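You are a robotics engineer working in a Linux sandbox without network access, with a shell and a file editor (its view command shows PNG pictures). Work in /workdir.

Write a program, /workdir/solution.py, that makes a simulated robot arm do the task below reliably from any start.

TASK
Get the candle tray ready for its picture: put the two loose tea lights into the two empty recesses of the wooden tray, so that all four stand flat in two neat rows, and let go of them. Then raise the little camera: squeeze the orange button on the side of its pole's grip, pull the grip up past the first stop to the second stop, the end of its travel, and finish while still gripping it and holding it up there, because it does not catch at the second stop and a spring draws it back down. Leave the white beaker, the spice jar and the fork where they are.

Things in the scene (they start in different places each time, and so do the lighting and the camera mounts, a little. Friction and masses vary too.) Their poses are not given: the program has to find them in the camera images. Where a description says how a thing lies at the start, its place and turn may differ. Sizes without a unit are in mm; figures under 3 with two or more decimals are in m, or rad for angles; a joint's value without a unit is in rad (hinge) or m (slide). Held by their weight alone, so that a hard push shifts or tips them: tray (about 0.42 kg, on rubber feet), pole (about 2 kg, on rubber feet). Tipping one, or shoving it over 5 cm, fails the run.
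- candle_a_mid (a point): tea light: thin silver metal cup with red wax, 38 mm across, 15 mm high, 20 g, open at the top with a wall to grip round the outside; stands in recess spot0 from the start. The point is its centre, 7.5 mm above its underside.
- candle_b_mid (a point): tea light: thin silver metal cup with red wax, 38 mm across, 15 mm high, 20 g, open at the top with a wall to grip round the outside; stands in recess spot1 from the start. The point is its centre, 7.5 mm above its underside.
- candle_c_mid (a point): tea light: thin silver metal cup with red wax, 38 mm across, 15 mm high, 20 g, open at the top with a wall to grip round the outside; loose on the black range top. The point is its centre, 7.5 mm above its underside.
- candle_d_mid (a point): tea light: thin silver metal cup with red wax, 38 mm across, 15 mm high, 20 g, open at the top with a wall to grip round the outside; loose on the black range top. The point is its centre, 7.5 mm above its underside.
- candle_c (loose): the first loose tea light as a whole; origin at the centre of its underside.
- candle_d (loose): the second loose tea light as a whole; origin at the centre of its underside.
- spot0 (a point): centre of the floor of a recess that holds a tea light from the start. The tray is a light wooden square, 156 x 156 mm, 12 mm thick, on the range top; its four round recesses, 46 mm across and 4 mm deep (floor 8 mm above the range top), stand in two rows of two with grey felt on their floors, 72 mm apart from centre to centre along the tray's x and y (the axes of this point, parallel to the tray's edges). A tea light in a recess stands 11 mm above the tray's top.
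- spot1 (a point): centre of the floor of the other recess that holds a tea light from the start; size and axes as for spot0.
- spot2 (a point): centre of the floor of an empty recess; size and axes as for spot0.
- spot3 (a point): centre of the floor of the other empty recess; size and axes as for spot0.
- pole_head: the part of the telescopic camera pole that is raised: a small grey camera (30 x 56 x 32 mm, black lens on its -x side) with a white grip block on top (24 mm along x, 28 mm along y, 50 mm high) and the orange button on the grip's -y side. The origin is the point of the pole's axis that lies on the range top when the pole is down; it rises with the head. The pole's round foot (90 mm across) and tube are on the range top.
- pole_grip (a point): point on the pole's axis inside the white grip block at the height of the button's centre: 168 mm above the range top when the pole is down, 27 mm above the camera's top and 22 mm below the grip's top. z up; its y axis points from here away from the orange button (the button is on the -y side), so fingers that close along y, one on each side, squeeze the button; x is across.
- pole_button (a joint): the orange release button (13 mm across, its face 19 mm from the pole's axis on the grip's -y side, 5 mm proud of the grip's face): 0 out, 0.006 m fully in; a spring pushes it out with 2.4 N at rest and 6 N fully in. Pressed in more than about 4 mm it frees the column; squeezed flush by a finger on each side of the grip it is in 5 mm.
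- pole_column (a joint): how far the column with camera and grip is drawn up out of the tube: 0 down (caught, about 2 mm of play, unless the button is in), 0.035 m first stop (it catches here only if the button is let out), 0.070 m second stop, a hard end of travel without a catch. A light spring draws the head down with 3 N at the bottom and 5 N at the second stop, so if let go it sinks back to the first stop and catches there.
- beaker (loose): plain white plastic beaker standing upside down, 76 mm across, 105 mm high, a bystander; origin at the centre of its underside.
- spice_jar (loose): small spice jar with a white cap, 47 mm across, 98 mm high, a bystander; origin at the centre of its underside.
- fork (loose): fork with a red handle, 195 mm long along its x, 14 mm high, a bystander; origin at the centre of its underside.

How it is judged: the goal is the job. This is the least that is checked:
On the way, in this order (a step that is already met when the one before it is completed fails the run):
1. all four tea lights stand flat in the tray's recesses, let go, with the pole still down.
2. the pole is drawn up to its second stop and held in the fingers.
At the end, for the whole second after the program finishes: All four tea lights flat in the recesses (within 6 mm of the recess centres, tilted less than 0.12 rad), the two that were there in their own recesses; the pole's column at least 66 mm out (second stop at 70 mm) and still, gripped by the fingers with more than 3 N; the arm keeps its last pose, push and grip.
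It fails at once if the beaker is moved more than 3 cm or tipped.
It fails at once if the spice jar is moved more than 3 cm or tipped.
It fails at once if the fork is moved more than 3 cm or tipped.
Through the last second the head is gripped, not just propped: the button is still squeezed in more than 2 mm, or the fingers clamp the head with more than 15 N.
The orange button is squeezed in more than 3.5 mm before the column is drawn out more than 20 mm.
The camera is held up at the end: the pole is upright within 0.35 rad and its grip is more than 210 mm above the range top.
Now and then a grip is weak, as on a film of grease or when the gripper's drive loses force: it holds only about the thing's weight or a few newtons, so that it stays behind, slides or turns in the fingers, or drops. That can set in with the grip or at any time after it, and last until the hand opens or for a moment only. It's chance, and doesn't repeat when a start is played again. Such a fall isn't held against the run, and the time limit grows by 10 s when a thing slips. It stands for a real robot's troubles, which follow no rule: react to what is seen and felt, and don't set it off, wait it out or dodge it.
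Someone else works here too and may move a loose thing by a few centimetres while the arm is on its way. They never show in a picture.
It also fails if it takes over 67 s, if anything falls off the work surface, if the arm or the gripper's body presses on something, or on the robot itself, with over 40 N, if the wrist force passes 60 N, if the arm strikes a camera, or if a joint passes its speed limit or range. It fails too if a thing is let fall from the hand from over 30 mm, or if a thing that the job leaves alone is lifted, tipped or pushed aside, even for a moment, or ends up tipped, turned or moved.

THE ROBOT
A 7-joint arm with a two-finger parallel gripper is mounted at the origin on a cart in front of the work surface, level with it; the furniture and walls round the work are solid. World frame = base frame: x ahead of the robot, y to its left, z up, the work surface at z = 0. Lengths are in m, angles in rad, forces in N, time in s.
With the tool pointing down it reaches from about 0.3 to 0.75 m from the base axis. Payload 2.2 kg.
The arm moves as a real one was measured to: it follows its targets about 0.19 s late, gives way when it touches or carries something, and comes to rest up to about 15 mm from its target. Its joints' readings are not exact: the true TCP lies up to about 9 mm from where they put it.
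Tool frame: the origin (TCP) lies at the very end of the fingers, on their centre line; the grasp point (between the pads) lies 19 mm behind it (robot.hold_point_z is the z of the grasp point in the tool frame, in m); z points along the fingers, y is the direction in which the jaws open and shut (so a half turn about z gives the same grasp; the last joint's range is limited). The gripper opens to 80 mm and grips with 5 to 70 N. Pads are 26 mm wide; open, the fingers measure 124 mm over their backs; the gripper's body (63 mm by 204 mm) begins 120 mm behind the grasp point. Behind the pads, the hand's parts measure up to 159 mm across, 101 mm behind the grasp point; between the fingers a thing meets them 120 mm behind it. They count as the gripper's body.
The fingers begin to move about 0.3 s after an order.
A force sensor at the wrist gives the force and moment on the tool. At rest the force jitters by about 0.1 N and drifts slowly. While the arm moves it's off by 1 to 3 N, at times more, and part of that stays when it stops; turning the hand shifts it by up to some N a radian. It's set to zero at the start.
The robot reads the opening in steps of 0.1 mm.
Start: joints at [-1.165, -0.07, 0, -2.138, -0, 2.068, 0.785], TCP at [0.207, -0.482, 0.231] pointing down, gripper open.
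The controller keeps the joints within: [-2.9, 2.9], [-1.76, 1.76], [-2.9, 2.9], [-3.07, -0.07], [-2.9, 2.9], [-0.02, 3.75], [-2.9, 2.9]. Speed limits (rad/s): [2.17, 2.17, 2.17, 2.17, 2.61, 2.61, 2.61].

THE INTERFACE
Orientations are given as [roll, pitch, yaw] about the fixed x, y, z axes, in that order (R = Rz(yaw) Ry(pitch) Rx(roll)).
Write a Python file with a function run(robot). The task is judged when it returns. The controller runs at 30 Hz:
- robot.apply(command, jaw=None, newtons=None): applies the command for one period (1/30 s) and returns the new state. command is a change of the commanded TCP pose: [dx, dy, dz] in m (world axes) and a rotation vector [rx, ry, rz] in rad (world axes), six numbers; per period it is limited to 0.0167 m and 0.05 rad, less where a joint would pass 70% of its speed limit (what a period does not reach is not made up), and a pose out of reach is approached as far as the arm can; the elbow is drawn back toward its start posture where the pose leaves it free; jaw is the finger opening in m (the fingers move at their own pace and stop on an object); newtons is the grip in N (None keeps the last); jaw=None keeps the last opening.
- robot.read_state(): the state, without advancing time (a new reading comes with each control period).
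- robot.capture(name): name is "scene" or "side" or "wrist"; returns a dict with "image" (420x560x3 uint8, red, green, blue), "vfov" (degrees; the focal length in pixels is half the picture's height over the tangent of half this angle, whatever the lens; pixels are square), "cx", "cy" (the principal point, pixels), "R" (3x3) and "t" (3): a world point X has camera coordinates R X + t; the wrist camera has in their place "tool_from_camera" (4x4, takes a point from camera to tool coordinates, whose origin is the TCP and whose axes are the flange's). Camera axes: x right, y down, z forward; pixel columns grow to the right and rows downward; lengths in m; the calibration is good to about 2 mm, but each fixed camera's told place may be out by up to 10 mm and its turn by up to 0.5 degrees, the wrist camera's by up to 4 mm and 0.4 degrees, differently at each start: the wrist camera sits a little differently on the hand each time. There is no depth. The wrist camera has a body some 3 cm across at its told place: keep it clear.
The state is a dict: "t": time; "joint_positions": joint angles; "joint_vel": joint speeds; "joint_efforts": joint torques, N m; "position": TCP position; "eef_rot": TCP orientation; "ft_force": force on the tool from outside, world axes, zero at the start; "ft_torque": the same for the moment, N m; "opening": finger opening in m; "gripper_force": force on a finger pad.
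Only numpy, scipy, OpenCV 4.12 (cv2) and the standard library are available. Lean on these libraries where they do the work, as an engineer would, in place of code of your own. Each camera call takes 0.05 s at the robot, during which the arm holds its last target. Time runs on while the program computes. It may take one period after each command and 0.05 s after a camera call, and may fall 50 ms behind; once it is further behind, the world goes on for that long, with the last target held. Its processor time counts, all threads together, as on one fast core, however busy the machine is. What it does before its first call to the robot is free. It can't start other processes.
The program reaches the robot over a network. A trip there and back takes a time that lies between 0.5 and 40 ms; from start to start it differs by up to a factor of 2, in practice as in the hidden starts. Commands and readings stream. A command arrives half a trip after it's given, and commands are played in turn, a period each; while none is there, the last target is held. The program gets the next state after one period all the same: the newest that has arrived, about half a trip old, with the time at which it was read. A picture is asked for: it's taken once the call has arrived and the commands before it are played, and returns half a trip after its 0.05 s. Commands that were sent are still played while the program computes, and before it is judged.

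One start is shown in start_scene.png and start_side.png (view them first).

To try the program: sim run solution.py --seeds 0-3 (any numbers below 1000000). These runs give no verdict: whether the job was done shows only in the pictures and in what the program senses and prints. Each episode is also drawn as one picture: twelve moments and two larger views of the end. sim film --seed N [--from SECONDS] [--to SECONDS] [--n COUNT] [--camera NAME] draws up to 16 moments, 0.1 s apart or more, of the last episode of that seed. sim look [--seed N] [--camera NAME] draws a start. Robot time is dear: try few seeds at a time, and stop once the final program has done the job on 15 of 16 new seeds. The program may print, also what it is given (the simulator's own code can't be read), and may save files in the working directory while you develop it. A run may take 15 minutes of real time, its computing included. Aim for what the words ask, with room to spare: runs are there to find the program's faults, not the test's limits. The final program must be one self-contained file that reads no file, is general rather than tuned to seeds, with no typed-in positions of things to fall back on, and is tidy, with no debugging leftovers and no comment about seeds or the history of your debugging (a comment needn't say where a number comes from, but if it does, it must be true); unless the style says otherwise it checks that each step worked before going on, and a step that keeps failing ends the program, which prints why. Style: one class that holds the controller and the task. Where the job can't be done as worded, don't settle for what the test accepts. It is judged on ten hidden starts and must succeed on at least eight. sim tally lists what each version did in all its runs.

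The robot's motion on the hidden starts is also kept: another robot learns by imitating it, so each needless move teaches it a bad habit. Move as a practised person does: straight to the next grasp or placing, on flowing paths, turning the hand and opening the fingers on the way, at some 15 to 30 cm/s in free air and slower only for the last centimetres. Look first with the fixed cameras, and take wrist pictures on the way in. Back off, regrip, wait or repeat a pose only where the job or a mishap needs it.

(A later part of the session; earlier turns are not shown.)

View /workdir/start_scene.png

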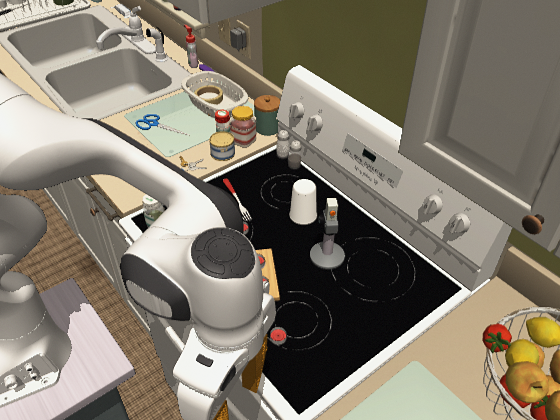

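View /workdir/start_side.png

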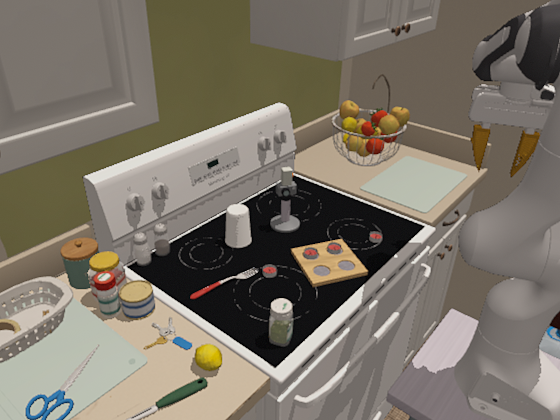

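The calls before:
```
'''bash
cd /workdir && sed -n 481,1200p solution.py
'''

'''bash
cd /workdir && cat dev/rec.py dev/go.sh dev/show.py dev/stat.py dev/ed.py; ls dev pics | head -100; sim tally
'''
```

```text
            if rest is None and height < guard + 0.02 and left < straight + 0.02:
                rest = self.force(5)
            if rest is not None and (self.force(2) - rest)[2] > 4.0:
                self.ref[2] = self.state["position"][2] + touch[1]
                return None if height < touch[0] else "the hand met something on the way down"
            if sighted and left < 0.0005 and height < 0.003:
                return None
        return "the hand does not settle on its goal" if sighted else "the wrist camera does not show it"

    # ------------------------------------------------------------------ planning

    @staticmethod
    def placed(poses, points):
        """Points given in a thing's frame, in the world: (..., 4) and (n, 3) give (..., n, 3)."""
        x, y, z, yaw = np.moveaxis(np.asarray(poses), -1, 0)[..., None]
        c, s = np.cos(yaw), np.sin(yaw)
        u, v, w = np.asarray(points).T
        return np.stack([x + c * u - s * v, y + s * u + c * v, z + w], axis=-1)

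    def obstacles(self, ignored=()):
        rows = []
        for thing in self.things:
            if not any(thing is other for other in ignored):
                solids = np.array(SOLIDS[thing.kind])
                rows.append(np.c_[self.placed(thing.pose, solids[:, [0, 1, 3]]), solids[:, 2]])
        return np.vstack(rows)

    @staticmethod
    def clearance(poses, jaw, obstacles):
        """Least gap between the hand at each pose and the cylinders (x, y, top, radius)."""
        # Boxes that hold the hand: middle and half size along x, half size along y, height above the tips
        boxes = [(0, PAD_HALF, jaw / 2 + 0.011, -0.01), (0, PAD_HALF, jaw / 2 + 0.024, 0.028),
                 (0, 0.016, jaw / 2 + 0.040, 0.055), (0, 0.032, 0.102, 0.135),
                 (0.025, 0.025, 0.02, 0.09), (0.065, 0.035, 0.04, 0.16)]    # the camera's view and body
        dx, dy, dz = np.moveaxis(obstacles[:, :3] - poses[..., None, :3], -1, 0)
        c, s = np.cos(poses[..., 3:]), np.sin(poses[..., 3:])
        u, v = c * dx + s * dy, abs(c * dy - s * dx)
        least = np.inf
        for middle, half_x, half_y, height in boxes:
            beside = np.hypot(np.maximum(abs(u - middle) - half_x, 0), np.maximum(v - half_y, 0)) - obstacles[:, 3]
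            least = np.minimum(least, np.maximum(beside, height - dz).min(axis=-1))
        return least

    @staticmethod
    def reachable_yaws(position, yaws):
        turn = yaws - np.arctan2(position[1], position[0])
        return yaws[(turn > TURN_RANGE[0]) & (turn < TURN_RANGE[1])]

    def clearest_yaw(self, position, yaw, ignored):
        """The hand's turn at a position that keeps clear of the neighbours without needless turning."""
        yaws = self.reachable_yaws(position, yaw + np.radians(np.arange(-180, 181, 5)))
        poses = np.c_[np.tile(position, (len(yaws), 1)), yaws]
        obstacles = self.obstacles(ignored)
        tall = obstacles[:, 2] > TALL
        cost = (6 * np.exp(-self.clearance(poses, CANDLE_JAW, obstacles[~tall]) / 0.005)
                + 6 * np.exp(-self.clearance(poses, CANDLE_JAW, obstacles[tall]) / 0.010) + 0.5 * abs(yaws - yaw))
        return yaws[np.argmin(cost)]

    def plan_path(self, goal, jaw, above, straight, carrying):
        """The shortest arc that clears the tall things: lengths along it, poses and speed limits."""
        start = self.ref
        across = goal[:2] - start[:2]
        span = np.linalg.norm(across)
        if span < 0.008 and abs(goal[3] - start[3]) < 0.15:
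            path = np.linspace(start, goal, 40)
        else:
            last = goal[:3] + [0, 0, straight]
            first = np.r_[start[:2], max(start[2], last[2] if span < 0.06 else 0.04)]
            aside = np.array([-across[1], across[0], 0]) / max(span, 0.15)
            controls = []
            for up in (0, 0.04, 0.09, 0.15, 0.22):
                for down in (0, 0.05, 0.11, 0.17):
                    for detour in (0, -0.07, 0.07, -0.15, 0.15, -0.25, 0.25):
                        out = np.r_[start[:2], max(first[2], 0.08) + up]
                        into = np.r_[goal[:2], goal[2] + above + down]
                        controls.append([first, out, (out + into) / 2 + detour * aside, into, last])
            basis = BSpline.design_matrix(np.linspace(0, 1, 61), [0, 0, 0, 0, 0.5, 1, 1, 1, 1], 3).toarray()
            curves = basis @ np.array(controls)
            lengths = np.cumsum(np.linalg.norm(np.diff(curves, axis=1, prepend=curves[:, :1]), axis=2), axis=1)
            share = np.clip(lengths / lengths[:, -1:] / 0.85, 0, 1)
            poses = np.dstack([curves, start[3] + (goal[3] - start[3]) * share ** 2 * (3 - 2 * share)])
            tall = self.obstacles()
            tall = tall[tall[:, 2] > TALL]
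            gaps = self.clearance(poses[:, ::2], jaw, tall)
            # Near its ends the path cannot be clearer than they are
            from_end = np.linalg.norm(curves[:, ::2, None, :2] - [start[:2], goal[:2]], axis=3)
            wanted = np.minimum(0.035, (gaps[:, None, [0, -1]] + 0.7 * from_end).min(axis=2))
            radius = np.linalg.norm(curves[..., :2], axis=2)
            cost = (lengths[:, -1] + 15 * np.maximum(wanted - gaps, 0).max(axis=1)
                    + carrying * curves[..., 2].max(axis=1) + 10 * abs(radius - np.clip(radius, *REACH)).max(axis=1))
            best = poses[np.argmin(cost)]
            path = np.vstack([np.linspace(start, best[0], 4)[:-1], best, np.linspace(best[-1], goal, 16)[1:]])

        steps = np.linalg.norm(np.diff(path[:, :3], axis=0), axis=1) + 1e-7
        arc = np.r_[0, np.cumsum(steps)]
        heading = np.diff(path, axis=0) / steps[:, None]
        bend = np.linalg.norm(np.diff(heading[:, :3], axis=0), axis=1) / np.maximum(steps[1:], 0.002)
        limit = np.minimum(CRUISE, 0.03 + 2.0 * (arc[-1] - arc))
        limit[1:] = np.minimum(limit[1:], TURN_RATE / (abs(heading[:, 3]) + 1e-6))
        limit[1:-1] = np.minimum(limit[1:-1], np.maximum(0.1, np.sqrt(1.2 / (bend + 1e-6))))
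        for i in range(len(steps) - 1, -1, -1):
            limit[i] = min(limit[i], np.sqrt(limit[i + 1] ** 2 + 2 * ACCEL * steps[i]))
        return arc, path, limit

    # ------------------------------------------------------------------ pictures

    @staticmethod
    def make_view(name, picture, rotation, centre):
        """A picture with its camera: `rotation` takes camera axes to the world's."""
        focal = picture["image"].shape[0] / 2 / np.tan(np.radians(picture["vfov"]) / 2)
        lens = np.array([[focal, 0, picture["cx"]], [0, focal, picture["cy"]], [0, 0, 1]])
        return SimpleNamespace(image=picture["image"], matrix=lens @ rotation.T, centre=centre,
                               slack=SLACK[name], hidden=None, tool=None, features={})

    def fixed_view(self, name):
        picture = self.robot.capture(name)
        rotation = np.array(picture["R"]).T
        return self.make_view(name, picture, rotation, self.map_shift * (name == "side") - rotation @ picture["t"])

    def wrist_view(self):
        """A wrist picture, placed where the arm was when it was taken, with the fingers blanked out."""
        picture = self.robot.capture("wrist")
        self.state = self.robot.read_state()
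        self.readings.append(self.state)
        states = self.readings[-6:]
        rows = [np.r_[s["position"], s["opening"], Rotation.from_euler("xyz", s["eef_rot"]).as_matrix().ravel()]
                for s in states]
        then = self.interpolate(self.state["t"] - PICTURE_AGE, [s["t"] for s in states], np.array(rows))
        position, half, rotation = then[:3], then[3] / 2, then[4:].reshape(3, 3)
        mount = np.array(picture["tool_from_camera"])
        view = self.make_view("wrist", picture, rotation @ mount[:3, :3],
                              position + rotation @ (mount[:3, 3] + self.camera_shift))
        view.tool = (position, rotation)
        view.hidden = np.zeros(view.image.shape[:2], np.uint8)
        outline = [(0, 0), (0.003, 0), (0.017, -0.025), (0.040, -0.075), (0.040, -0.13), (0, -0.13)]
        for side in (-1, 1):
            self.blank_out(view, [(x, side * (half + y), z) for y, z in outline for x in (-PAD_HALF, PAD_HALF)])
        return view

    def blank_out(self, view, corners):
        """Mark the part of a wrist picture that a convex body, given in the tool frame, hides."""
        position, rotation = view.tool
        outline = cv2.convexHull(np.round(self.project(view, position + corners @ rotation.T)).astype(np.int32))
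        cv2.fillConvexPoly(view.hidden, outline, 1)
        cv2.polylines(view.hidden, [outline], True, 1, 4)
        view.features.clear()

    @staticmethod
    def project(view, points):
        pixels = (points - view.centre) @ view.matrix.T
        return pixels[..., :2] / np.maximum(pixels[..., 2:], 1e-3)

    @staticmethod
    def on_plane(view, pixels, z):
        rays = np.c_[pixels, np.ones(len(pixels))] @ np.linalg.inv(view.matrix).T
        return view.centre + rays * (z - view.centre[2]) / rays[:, 2:]

    def feature(self, view, name):
        """A named feature of every pixel; NaN where a finger hides the scene."""
        if name not in view.features:
            image = cv2.LUT(view.image, LINEAR_LIGHT) if name.endswith("edge") else view.image.astype(np.float32)
            if name == "lit":       # brighter than the range top round about
                grey = cv2.blur(FEATURES["grey"](*cv2.split(image)), (2, 2))
                ground = np.minimum(cv2.morphologyEx(grey, cv2.MORPH_OPEN, np.ones((61, 61))), 80)
                values = np.clip((grey - ground - 15) / 25, 0, 1)
            elif name == "outline":
                grey = FEATURES["grey"](*cv2.split(image))
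                slope = cv2.magnitude(cv2.Sobel(grey, -1, 1, 0), cv2.Sobel(grey, -1, 0, 1))
                values = cv2.GaussianBlur(np.clip((slope - 30) / 120, 0, 1), (0, 0), 1.2)
            else:
                values = FEATURES[name](*cv2.split(image))
            if view.hidden is not None:
                values[view.hidden > 0] = np.nan
            view.features[name] = values
        return view.features[name]

    def sample(self, view, name, pixels):
        return cv2.remap(self.feature(view, name), pixels.astype(np.float32), None, cv2.INTER_LINEAR,
                         borderMode=cv2.BORDER_CONSTANT, borderValue=np.nan)

    @staticmethod
    def ring(radius, z, count=12, spread=np.pi):
        """Points on a level circle, `spread` to each side of its +x."""
        angles = spread * (2 * (np.arange(count) + 0.5) / count - 1)
        return np.c_[radius * np.cos(angles), radius * np.sin(angles), np.full(count, z)]

    @staticmethod
    def rectangle(half_x, half_y, z, count):
        """Points along the sides of a level rectangle, and the outward normals there."""
        normals = np.repeat([[1, 0, 0], [0, 1, 0], [-1, 0, 0], [0, -1, 0]], count, axis=0)
        along = np.tile(np.linspace(-0.8, 0.8, count), 4)[:, None] * np.cross([0, 0, 1], normals)
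        return (normals + along) * [half_x, half_y, 0] + [0, 0, z], normals

    @staticmethod
    def grid(centre, radius, step, yaws):
        offsets = np.arange(-radius, radius + step / 2, step)
        axes = np.meshgrid(centre[0] + offsets, centre[1] + offsets, centre[2], yaws)
        return np.stack(axes, axis=-1).reshape(-1, 4)

    def best_match(self, view, poses, template):
        """The pose that best fits a template of (feature, weight, points) terms, and its score."""
        scores = np.zeros(len(poses))
        for name, weight, points in template:
            for i in range(0, len(poses), 20000):
                values = self.sample(view, name, self.project(view, self.placed(poses[i:i + 20000], points)))
                shown = np.isfinite(values).sum(axis=1)
                scores[i:i + 20000] += weight * np.nansum(values, axis=1) / np.maximum(shown, 0.6 * len(points))
        return poses[np.argmax(scores)], scores.max()

    def fit_edges(self, view, pose, edges, stages, turns=True, signed=True):
        """Refine a pose until the model's level edges lie on the picture's.

        edges(camera) gives points and outward normals for a camera at that place in the thing's
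        frame; each stage names a feature that falls outward and how many pixels to search.
        Returns the pose, the share of the points that fit, and the pose's standard errors.
        """
        pose = np.array(pose, float)
        free = 4 if turns else 3
        nudges = 1e-4 * np.eye(4)[:free]
        prior = np.diag(1 / np.array([0.02, 0.02, 0.01, 0.3])[:free] ** 2)
        for name, reach in stages:
            camera = self.placed([0, 0, 0, -pose[3]], [view.centre - pose[:3]])[0]
            points, normals = edges(camera)
            pixels, ahead, outside = (self.project(view, self.placed(pose, points + 1e-4 * d))
                                      for d in (0, np.cross([0, 0, 1], normals), normals))
            across = (ahead - pixels)[:, ::-1] * [1, -1]
            across *= (np.sign(np.sum(across * (outside - pixels), axis=1)) / np.linalg.norm(across, axis=1))[:, None]
            offsets = np.arange(-reach - 1, reach + 1.1, 0.5)
            profiles = self.sample(view, name, pixels[:, None] + offsets[:, None] * across[:, None])
            fall = profiles[:, :-4] - profiles[:, 4:]
            fall = np.nan_to_num(fall if signed else abs(fall))
            peak = np.argmax(fall * (1 - 0.5 * (offsets[2:-2] / reach) ** 2), axis=1).clip(1, fall.shape[1] - 2)
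            before, top, after = (fall[np.arange(len(peak)), peak + k] for k in (-1, 0, 1))
            found = offsets[2 + peak] + np.clip(0.25 * (after - before) / np.maximum(2 * top - before - after, 1e-6), -1, 1)
            middle = len(offsets) // 2
            shown = np.isfinite(profiles[:, middle - 4:middle + 5]).all(axis=1)
            usable = shown & (top > (10 if name == "grey" else 0.008 if name.endswith("edge") else 0.1))
            slopes = np.sum((self.project(view, self.placed(pose + nudges, points)) - pixels) * across, axis=2).T / 1e-4
            change = np.zeros(free)
            for scale in (reach, reach / 2, reach / 4, reach / 4):
                weights = usable / (1 + ((found - slopes @ change) / scale) ** 2) ** 2 / 0.4 ** 2
                information = slopes.T @ (slopes * weights[:, None]) + prior
                change = np.linalg.solve(information, slopes.T @ (weights * found))
            pose[:free] += change
        fitting = usable & (abs(found - slopes @ change) < 1.0)
        share = fitting.sum() / max(shown.sum(), 0.4 * len(points))
        return pose, share, np.sqrt(np.diag(np.linalg.inv(information)))

    # ------------------------------------------------------------------ first look

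    def survey(self):
        """Map the range top from the fixed cameras and find where the wrist camera really sits."""
        side, scene = self.fixed_view("side"), self.fixed_view("scene")
        self.side_camera = side.centre
< truncated lines 255-271 >
...        raise RuntimeError("the side camera does not show the tray")
        pose, _ = self.match_tray(side, np.median(wooden, axis=0), 0.04, np.radians(np.arange(0, 90, 5)))
        pose, _ = self.match_tray(side, pose, 0.004, pose[3] + np.radians(np.arange(-4, 5)))
        self.tray = self.add_thing("tray", pose)
        self.add_upright_things(side, places)
        self.add_fork(side, places)
        self.pole.pose[3] = max((self.match_pole_head(view, self.pole.pose, 0.024, np.radians(np.arange(0, 360, 10)))
                                 for view in (scene, side)), key=lambda match: match[1])[0][3]
        self.add_candles(side)
        if self.candles_missing():
            self.add_candles(scene)
        for candle in self.loose_candles():
            self.note_if_seated(candle, within=0.03)

    def on_range_top(self, point, margin):
        return cv2.pointPolygonTest(self.range_top, (float(point[0]), float(point[1])), True) > margin

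    def add_thing(self, kind, pose):
        self.things.append(SimpleNamespace(kind=kind, pose=np.array(pose, float), seen=False))
        return self.things[-1]

    def calibrate_wrist_camera(self):
        """Shift the camera on the hand so that the fingertips appear where they are."""
        picture = self.robot.capture("wrist")
        mount = np.array(picture["tool_from_camera"])
        view = self.make_view("wrist", picture, mount[:3, :3], mount[:3, 3])
        half, u = self.state["opening"] / 2, np.linspace(0, 1, 10)[:, None]
        # Each finger's end, and its back edge as it appears in the plane of the tips
        points = np.vstack([[-0.008, half, 0] + u * [0.016, 0, 0],
                            [PAD_HALF, half, 0] + (0.005 + 0.012 * u) * [-0.39, 0.92, 0]])
        normals = np.repeat([[0, -1, 0], [0.92, 0.39, 0]], len(u), axis=0)
        both = [np.vstack([a, a * [1, -1, 1]]) for a in (points, normals)]
        stages = [("finger", 10), ("finger", 4), ("finger edge", 2), ("finger edge", 2)]
        pose, share, _ = self.fit_edges(view, np.zeros(4), lambda camera: both, stages, turns=False)
        if share > 0.6 and np.linalg.norm(pose) < 0.009:
            self.camera_shift = -pose[:3]
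        else:
            print("The fingertips are not clear in the wrist picture; using the camera's told place.")

    def add_upright_things(self, view, places):
        """Find the beaker, the pole and the jar by their outlines; +x of a place faces the camera."""
        def wall(radius, heights):
            return np.vstack([self.ring(radius, z, 3, 1.3) for z in heights])

        def flanks(half, heights):
            return np.array([(0, side * half, z) for side in (-1, 1) for z in heights])

        foot = np.vstack([self.ring(0.040, 0.004, 16), self.ring(0.02, 0.006, 6)])
        body = wall(0.019, (0.008, 0.025, 0.045, 0.065))
        templates = {
            "beaker": [("white", 2, np.vstack([wall(0.032, (0.008, 0.035, 0.065)), self.ring(0.02, 0.105, 6)])),
                       ("lit", -1, np.vstack([self.ring(0.047, 0, 7, 1.6), flanks(0.044, (0.02, 0.04))]))],
            "pole": [("lit", 2, foot), ("wood", -1, foot), ("wax", -2, foot),
                     ("lit", 1, wall(0.008, (0.04, 0.06, 0.08, 0.155, 0.175))),
                     ("lit", -1.5, self.ring(0.055, 0.003, 14, 2.7)), ("lit", -0.7, flanks(0.024, (0.045, 0.055, 0.065)))],
            "jar": [("white", 1, self.ring(0.015, 0.098, 8)), ("lit", 1, body), ("white", -0.5, body),
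                    ("lit", -1, np.vstack([self.ring(0.032, 0, 7, 1.6), flanks(0.031, (0.02, 0.04))]))],
        }
        for kind, template in templates.items():
            taken = self.obstacles()
            gaps = np.linalg.norm(places[:, None, :2] - taken[:, :2], axis=2) - taken[:, 3]
            reach = np.linalg.norm(places[:, :2], axis=1) < (0.85 if kind == "beaker" else 0.80)
            pose, score = self.best_match(view, places[reach & (gaps.min(axis=1) > 0.015)], template)
            if score < 0.7:
                raise RuntimeError(f"the side camera does not show the {kind}")
            self.add_thing(kind, self.best_match(view, self.grid(pose, 0.006, 0.002, [pose[3]]), template)[0])
        self.pole = next(t for t in self.things if t.kind == "pole")

    def add_fork(self, view, places):
        """Find the fork: a red handle in line with a bright neck and tines."""
        def line(start, end, y=0.0):
            return np.c_[np.linspace(start, end, 9), np.full(9, y), np.full(9, 0.007)]

        red = places[self.sample(view, "wax", self.project(view, places[None, :, :3] + [0, 0, 0.007]))[0] > 0.3]
        poses = np.array([(x + 0.06 * np.cos(a), y + 0.06 * np.sin(a), 0, a)
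                          for x, y in red[:, :2] for a in np.radians(np.arange(0, 360, 3))]).reshape(-1, 4)
        template = [("wax", 2, line(-0.092, -0.025)), ("lit", 1, line(0, 0.092)), ("wood", -1, line(-0.09, 0.09)),
                    ("wax", -1, np.vstack([line(-0.09, -0.03, 0.014), line(-0.09, -0.03, -0.014), line(-0.12, -0.104)]))]
        if len(poses):
            self.add_thing("fork", self.best_match(view, poses, template)[0])

    def red_discs(self, view):
        """Places of the round red patches on the range top that have the size of a tea light's wax."""
        _, labels, stats, _ = cv2.connectedComponentsWithStats((self.feature(view, "wax") > 0.5).astype(np.uint8))
        level = self.tray.pose[2]
        handles = [self.placed(t.pose, np.linspace([-0.095, 0, 0], [-0.02, 0, 0], 9)) for t in self.things if t.kind == "fork"]
        discs = []
        for label in np.nonzero(stats[1:, 4] >= 12)[0] + 1:
            left, top, width, height, _ = stats[label]
            rows, columns = np.nonzero(labels[top:top + height, left:left + width] == label)
            points = self.on_plane(view, np.c_[columns + left, rows + top], level + 0.012)[:, :2]
            narrow, wide = 2 * np.sqrt(np.maximum(np.linalg.eigvalsh(np.cov(points.T)), 0))
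            centre = points.mean(axis=0)
            on_handle = any(np.linalg.norm(line[:, :2] - centre, axis=1).min() < 0.014 + view.slack for line in handles)
            if narrow > 0.007 and 0.012 < wide < 0.023 and self.on_range_top(centre, -0.03) and not on_handle:
                discs.append(np.r_[centre, level, 0])
        return discs

    def add_candles(self, view):
        """Put the tea lights that a picture shows, and the map lacks, on the map."""
        known = [t for t in self.things if t.kind == "candle"]
        for pose in self.red_discs(view):
            if all(np.linalg.norm((pose - t.pose)[:2]) > view.slack + (0.023 if t.seen else 0.035) for t in known):
                candle = self.add_thing("candle", pose)
                if view.tool and self.tray.seen and self.track_candle(view, candle):
                    self.note_if_seated(candle)

    # ------------------------------------------------------------------ close looks

    def sighted(self, thing, pose):
        """Take a pose from the wrist camera; the first of the tray or pole also corrects the map."""
        if not thing.seen and thing.kind != "candle":
            self.shift_map(pose[:3] - thing.pose[:3])
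        thing.pose, thing.seen = pose, True

    def shift_map(self, shift):
        self.map_shift += shift
        for thing in self.things:
            if not thing.seen:
                thing.pose[:3] += shift

    def align_map_at(self, candle):
        """A tea light is not where the map had it: a side picture tells whether it moved or the map is off."""
        shifts = [np.r_[(candle.pose - disc)[:2], 0] for disc in self.red_discs(self.fixed_view("side"))]
        shift = min(shifts, key=np.linalg.norm, default=np.ones(3))
        if np.linalg.norm(shift) < 0.03:
            self.shift_map(shift)

    def in_view(self, view, point, margin):
        pixel = self.project(view, point)
        return (pixel > margin).all() and (pixel < np.array(view.image.shape[1::-1]) - margin).all()

    def match_tray(self, view, pose, radius, yaws):
        wood = np.vstack([self.rectangle(0.069, 0.069, TRAY_TOP, 4)[0], self.ring(0.04, TRAY_TOP, 4) @ Rotation.from_euler("z", np.pi / 4).as_matrix()])
        holes = np.vstack([self.ring(0.014, 0.004, 4) + centre for centre in RECESSES])
        template = [("wood", 1, wood), ("wood", -0.5, holes), ("wood", -0.5, self.rectangle(0.088, 0.088, 0.006, 4)[0])]
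        return self.best_match(view, self.grid(pose, radius, 0.004, yaws), template)

    def tray_edges(self, camera):
        """The tray's outline, which is its lower edge on a side that faces the camera, and the bare felts."""
        points, normals = self.rectangle(TRAY_HALF, TRAY_HALF, TRAY_TOP, 14)
        points[normals @ camera > TRAY_HALF, 2] = 0.001
        inward = -self.ring(1, 0, 16)
        for recess, centre in enumerate(RECESSES):
            if recess not in self.seated:
                points, normals = np.vstack([points, centre - FELT_R * inward]), np.vstack([normals, inward])
        return points, normals

    def track_tray(self, view):
        pose = self.tray.pose
        if not self.in_view(view, pose[:3], 20):
            return False
        stages = [("wood", 14), ("wood", 8), ("wood", 4), ("wood edge", 2), ("wood edge", 2)]
        for search in (False, True) if self.tray.seen else (True,):
            start = self.match_tray(view, pose, 0.036, [pose[3]])[0] if search else pose
            fitted, share, errors = self.fit_edges(view, start, self.tray_edges, stages)
            if share > 0.65 and errors[:3].max() < 0.001:
                self.sighted(self.tray, fitted)
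                for recess, candle in self.seated.items():
                    candle.pose[:3], candle.seen = self.recess_position(recess), True
                return True
        return False

    def at_level(self, view, pose, z):
        """The pose of a tea light that looks the same in the picture but stands at height z."""
        ray = pose[:3] + [0, 0, 0.01] - view.centre
        return pose + np.r_[ray * (z - pose[2]) / ray[2], 0]

    def fit_cup(self, view, pose, radius):
        """Fit the cup's outline against the black top: its foot on the near side, its rim on the far side."""
        def edges(camera):
            normals = self.ring(1, 0, 60)
            near = normals @ camera[:, None] > 0
            return np.where(near, self.ring(CUP_R, 0, 60), self.ring(CUP_R, CANDLE_H, 60)), normals

        inside = np.vstack([self.ring(0.015, 0.008), self.ring(0.006, 0.008, 4)])
        template = [("lit", 1, inside), ("wax", 0.3, inside), ("lit", -1, self.ring(0.025, 0.008))]
        pose, _ = self.best_match(view, self.grid(pose, radius, 0.002, [0]), template)
        stages = [("lit", 7), ("lit", 4), ("cup edge", 2), ("cup edge", 2)]
        pose, share, errors = self.fit_edges(view, pose, edges, stages, turns=False)
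        return pose if share > 0.7 and errors.max() < 0.004 and abs(pose[2]) < 0.03 else None

    def fit_wax(self, view, pose):
        """Fit the wax that shows: its own edge on the far side, the cup's rim on the near side."""
        def edges(camera):
            normals = self.ring(1, 0, 40)
            near = normals @ camera[:, None] > 0
            return np.where(near, self.ring(RIM_R, CANDLE_H, 40), self.ring(WAX_R, WAX_Z, 40)), normals

        stages = [("wax", 12), ("wax", 6), ("wax", 3), ("wax", 2)]
        pose, share, errors = self.fit_edges(view, pose, edges, stages, turns=False)
        return pose if share > 0.6 and errors.max() < 0.004 else None

    def track_candle(self, view, candle):
        """Find the tea light near where it was: someone may have moved it."""
        def vacant(pose):
            return all(np.linalg.norm((pose - t.pose)[:2]) > 0.028
                       for t in self.things if t.kind == "candle" and t is not candle)

        def gap(pose):
            return np.linalg.norm((pose - candle.pose)[:2])

        red = [pose for pose in self.red_discs(view) if vacant(pose) and gap(pose) < 0.09]
        start = min(red, key=gap, default=candle.pose)
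        on_tray = abs(self.placed([0, 0, 0, -self.tray.pose[3]], [(start - self.tray.pose)[:3]])[0, :2]).max() < TRAY_HALF
        pose = None
        if on_tray:
            sunk = self.nearest_recess(start)[1] < 0.012
            level = self.tray.pose[2] + (RECESS_FLOOR if sunk else TRAY_TOP)
        else:
            pose = self.fit_cup(view, start, 0.012 if red else 0.05)
            close = pose is not None and view.centre[2] - pose[2] < 0.3
            level = pose[2] if close else candle.pose[2]
        if pose is None and red:
            pose = self.fit_wax(view, start)
        if pose is None or not vacant(pose):
            return False
        self.sighted(candle, self.at_level(view, pose, level))
        return True

    def held_candle(self, view, hang):
        """The underside of the tea light between the fingers, in the tool frame, or None."""
        position, rotation = view.tool
        expected = np.r_[position + rotation @ hang, 0]
        pose = self.fit_wax(view, expected)
        return None if pose is None else rotation.T @ (self.at_level(view, pose, expected[2])[:3] - position)

    def match_pole_head(self, view, pose, radius, yaws):
        button = np.array([(x, -0.0165, BUTTON_Z + z) for x in (-0.003, 0.003) for z in (-0.003, 0.004)])
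        template = [("outline", 1, self.rectangle(0.012, 0.014, GRIP_TOP, 4)[0]),
                    ("outline", 0.7, self.rectangle(0.015, 0.028, CAMERA_TOP, 4)[0]), ("orange", 0.7, button)]
        return self.best_match(view, self.grid(pose, radius, 0.003, yaws), template)

    def head_edges(self, camera):
        """The top edges of the grip, and those of the little camera that the grip does not hide."""
        grip, grip_normals = self.rectangle(0.0116, 0.0136, GRIP_TOP, 10)
        body, body_normals = self.rectangle(0.0146, 0.0276, CAMERA_TOP, 10)
        rays = (camera - body) / (camera[2] - CAMERA_TOP)
        passing = body + np.linspace(0, GRIP_TOP - CAMERA_TOP, 6)[:, None, None] * rays
        shown = (abs(passing[..., :2]) > [0.014, 0.017]).any(axis=2).all(axis=0)
        return np.vstack([grip, body[shown]]), np.vstack([grip_normals, body_normals[shown]])

    def track_pole(self, view):
        pose = self.pole.pose + [0, 0, self.pole_lift, 0]
        if not self.in_view(view, pose[:3] + [0, 0, GRIP_TOP], 40):
            return False
        yaws = np.radians(np.arange(-8, 9, 8) if self.pole.seen else np.arange(-48, 49, 8))
        pose, _ = self.match_pole_head(view, pose, 0.012 if self.pole.seen else 0.027, pose[3] + yaws)
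        pose, share, errors = self.fit_edges(view, pose, self.head_edges, [("grey", 5), ("grey", 3), ("grey", 2)],
                                             signed=False)
        if share < 0.6 or errors[:3].max() > 0.003:
            return False
        self.sighted(self.pole, pose - [0, 0, self.pole_lift, 0])
        return True


def run(robot):
    CandleTrayTask(robot).run()
```

```text
"""Development harness: runs solution.py and records what it senses."""
import pickle,time,zlib,numpy as np,traceback
ns={};exec(compile(open('/workdir/solution.py').read(),'solution.py','exec'),ns)
class Rec:
    def __init__(s,r): s.r=r;s.log=[];s.pics=[];s.ev=[];s.T=None
    def read_state(s): return s.r.read_state()
    def apply(s,c,jaw=None,newtons=None):
        st=s.r.apply(c,jaw=jaw,newtons=newtons);T=s.T
        s.log.append(dict(s=st,ref=T.ref.copy(),bias=T.bias.copy(),miss=T.miss.copy(),jaw=jaw,cmd=np.array(c)));return st
    def capture(s,n):
        c=s.r.capture(n);s.pics.append(dict(name=n,c=c,s=s.r.read_state(),n=len(s.log)));return c
def run(robot):
    R=Rec(robot);T=R.T=ns['CandleTrayTask'](R)
    def wrap(name):
        f=getattr(T,name)
        def g(*a,**k):
            t0=T.state['t'];r=f(*a,**k)
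            snap=[(t.kind,t.pose.copy()) for t in T.things]
            x={'track_tray':lambda:T.tray.pose,'track_pole':lambda:T.pole.pose,'track_candle':lambda:a[1].pose}.get(name,lambda:None)()
            R.ev.append(dict(name=name,t0=t0,t=T.state['t'],r=r if name!='plan_path' else r,x=None if x is None else x.copy(),pic=len(R.pics)-1,things=snap,seated=list(T.seated),shift=T.camera_shift,lift=T.pole_lift,pos=np.array(T.state['position'])));return r
        setattr(T,name,g)
    for n in 'survey pick place grasp_pole pull_pole track_tray track_pole track_candle held_candle close_hand open_hand approach plan_path search_for_candles let_go_of_pole fit_wax'.split(): wrap(n)
    try: T.run()
    except Exception: traceback.print_exc()
    key='%08x'%zlib.crc32(np.asarray(R.pics[0]['c']['t']).tobytes())
    pickle.dump(dict(log=R.log,pics=R.pics,ev=R.ev),open(f'/workdir/data/run_{key}.pkl','wb'));print('key',key,'t',T.state['t'])
cd /workdir; sim run dev/rec.py --seeds $1 | tee /tmp/o
import sys,pickle,numpy as np
np.set_printoptions(precision=1,suppress=True,linewidth=220)
D=pickle.load(open(f'data/run_{sys.argv[1]}.pkl','rb'));k=np.array([1e3,1e3,1e3,57.3])
if len(sys.argv)==2:
  for e in D['ev']:
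    r=e['r']
    if e['name']=='plan_path': r='len %.2f top %.2f end %s'%(r[0][-1],r[1][:,2].max(),r[1][-1]*k)
    elif e['name'] in('held_candle','close_hand','fit_wax') and r is not None: r=np.array(r)*1e3
    print('%5.2f-%5.2f pic%2d %-13s'%(e['t0'],e['t'],e['pic'],e['name']),e['pos']*1e3,r,e['x']*k if r is True else '')
else:
  a,b=map(float,sys.argv[2:4]);st=int(sys.argv[4]) if len(sys.argv)>4 else 2
  for l in [l for l in D['log'] if a<=l['s']['t']<=b][::st]:
    s=l['s'];print('%5.2f'%s['t'],'ref',l['ref']*k,'pos',s['position']*1e3,'miss',l['miss']*1e3,'bias',l['bias'][:3]*1e3,'F',s['ft_force'],'%.1f %.1f'%(s['opening']*1e3,s['gripper_force']))
import sys,pickle,re,numpy as np
np.set_printoptions(precision=1,suppress=True,linewidth=220)
txt=open(sys.argv[1] if len(sys.argv)>1 else '/tmp/o').read()
for seed,key in re.findall(r'seed (\d+): ran.*?key (\w+)',txt,re.S):
    D=pickle.load(open(f'data/run_{key}.pkl','rb'));L=D['log'];ev=D['ev']
    T=np.array([l['s']['t'] for l in L]);P=np.array([l['s']['position'] for l in L]);F=np.array([l['s']['ft_force'] for l in L]);M=np.array([l['miss'] for l in L]);B=np.array([l['bias'] for l in L]);R=np.array([l['ref'] for l in L])
    print('== seed',seed,key,'T %.1f'%T[-1])
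    for i,e in enumerate(ev):
        if e['name']=='approach':
            a,b=np.searchsorted(T,[e['t0'],e['t']]);b=min(b,len(T)-1);c=min(b+12,len(T)-1)
            pl=[x for x in ev[:i] if x['name']=='plan_path'][-1]['r']
            sub=[x for x in ev[:i] if e['t0']<x['t']<=e['t']]
            kind='place' if any(x['name']=='held_candle' for x in sub) else 'pole ' if R[b,2]>.1 else 'pick '
            nm={'place':'track_tray','pole ':'track_pole','pick ':'track_candle'}[kind]
            seen=''.join('+' if x['r'] else '-' for x in sub if x['name']==nm)
            k=a+np.argmax(P[a:b+1,2]>P[a,2]+.013);u=P[b,:2]/np.linalg.norm(P[b,:2])
            slow=(np.linalg.norm(np.diff(R[a:b+1,:3],axis=0),axis=1)<.0002).sum()/30
            wax=[x['r'][2]-(x['pos'][2] if kind=='place' else 0) for x in sub if x['name']=='fit_wax' and x['r'] is not None][-2:]
            xs=[x['x'] for x in sub if x['name']==nm and x['r']]
            print(' %s %4.1fs len %.2f top %.2f yaw %4.0f>%4.0f>%4.0f seen %-6s stall %.2f lift-dev %4.1f miss %s bias r%4.1f t%4.1f z%4.1f Fz %4.1f'%(kind,e['t']-e['t0'],pl[0][-1],pl[1][:,2].max(),*np.degrees([pl[1][0,3],pl[1][-1,3],R[b,3]]),seen,slow,np.linalg.norm(P[k,:2]-P[a,:2])*1e3,M[c,:3]*1e3,B[b,:2]@u*1e3,B[b,:2]@[-u[1],u[0]]*1e3,B[b,2]*1e3,F[b:b+20,2].max()-F[b-8:b,2].mean()),'z',np.array([x[2] for x in xs[-2:]])*1e3,'wax',np.array(wax)*1e3,'drift %.0f'%(np.linalg.norm(xs[-1][:2]-xs[0][:2])*1e3 if xs else -1),e['r'] or '')
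        if e['name']=='place' and e['r'] is None:
            th=e['things'];tr=[p for k,p in th if k=='tray'][0];c=[x for x in ev[:i] if x['name']=='track_candle'][-1]['x'];d=c[:2]-tr[:2];cs,sn=np.cos(tr[3]),np.sin(tr[3]);d=np.abs([cs*d[0]+sn*d[1],cs*d[1]-sn*d[0]])-.036
            print('      seated off %.1f mm'%(np.linalg.norm(d)*1e3))
        if e['name']=='pull_pole':
            a,b=np.searchsorted(T,[e['t0'],e['t']]);b=min(b,len(T)-1);z=P[a:b+1,2]-P[a,2];f=F[a-8:a,2].mean()-F[a:b+1,2]
            print('      pull %.1fs width %.1f rise %.1f slide %.1f end %.1f max %.1f Fxy'%(e['t']-e['t0'],L[a]['s']['opening']*1e3,z[-1]*1e3,np.median(f[(z>.05)&(z<.066)]),f[-6:].mean(),f.max()),F[a,:2]-F[a-25,:2],F[b,:2]-F[a-25,:2],e['r'] or '')
s=open('/workdir/solution.py').read()
def rep(a,b,n=1):
    global s
    assert s.count(a)==n,(s.count(a),a)
    s=s.replace(a,b)
def between(a,b,new):
    global s
    i=s.index(a);j=s.index(b,i);s=s[:i]+new+s[j:]
def save(): open('/workdir/solution.py','w').write(s)
dev:
an1.py
an10.py
an2.py
an3.py
an4.py
an5.py
an6.py
an7.py
an8.py
an9.py
arm.py
dyn.py
ed.py
go.sh
loop.py
off.py
pics.py
plan.py
probe0.py
probe1.py
rec.py
rel.py
show.py
stat.py
tune.py
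v1.py
view0.py
view1.py
view2.py
view3.py

pics:
all_scene.png
all_side.png
dyn.png
f.png
f2.png
film_13_1.png
film_14_1.png
film_15_1.png
film_19_0.png
film_19_1.png
film_19_2.png
film_19_3.png
film_23_2.png
film_23_3.png
film_23_4.png
film_23_5.png
film_51_15.png
film_51_29.png
film_51_35.png
film_51_5.png
look_1.png
look_2.png
look_3.png
ortho.png
p1.png
p1z.png
survey0.png
survey1.png
tips.png
w.png
w2.png
version 1, dev/probe0.py: 12 runs, on seeds 0-11; peak wrist force 0 N, highest fall 0 mm, largest shift of a thing to be left alone 0 mm
version 2, dev/probe1.py: 1 runs, on seeds 1; peak wrist force 1 N, highest fall 0 mm, largest shift of a thing to be left alone 0 mm
version 3, dev/rec.py: 2 runs, on seeds 1; peak wrist force 11 N, highest fall 1 mm, largest shift of a thing to be left alone 0 mm
version 4, dev/rec.py: 12 runs, on seeds 0-5,15,29,35; peak wrist force 13 N, highest fall 1 mm, largest shift of a thing to be left alone 0 mm
version 5, dev/probe0.py: 24 runs, on seeds 12-35; peak wrist force 0 N, highest fall 0 mm, largest shift of a thing to be left alone 0 mm
The program as it stands hasn't run.
```

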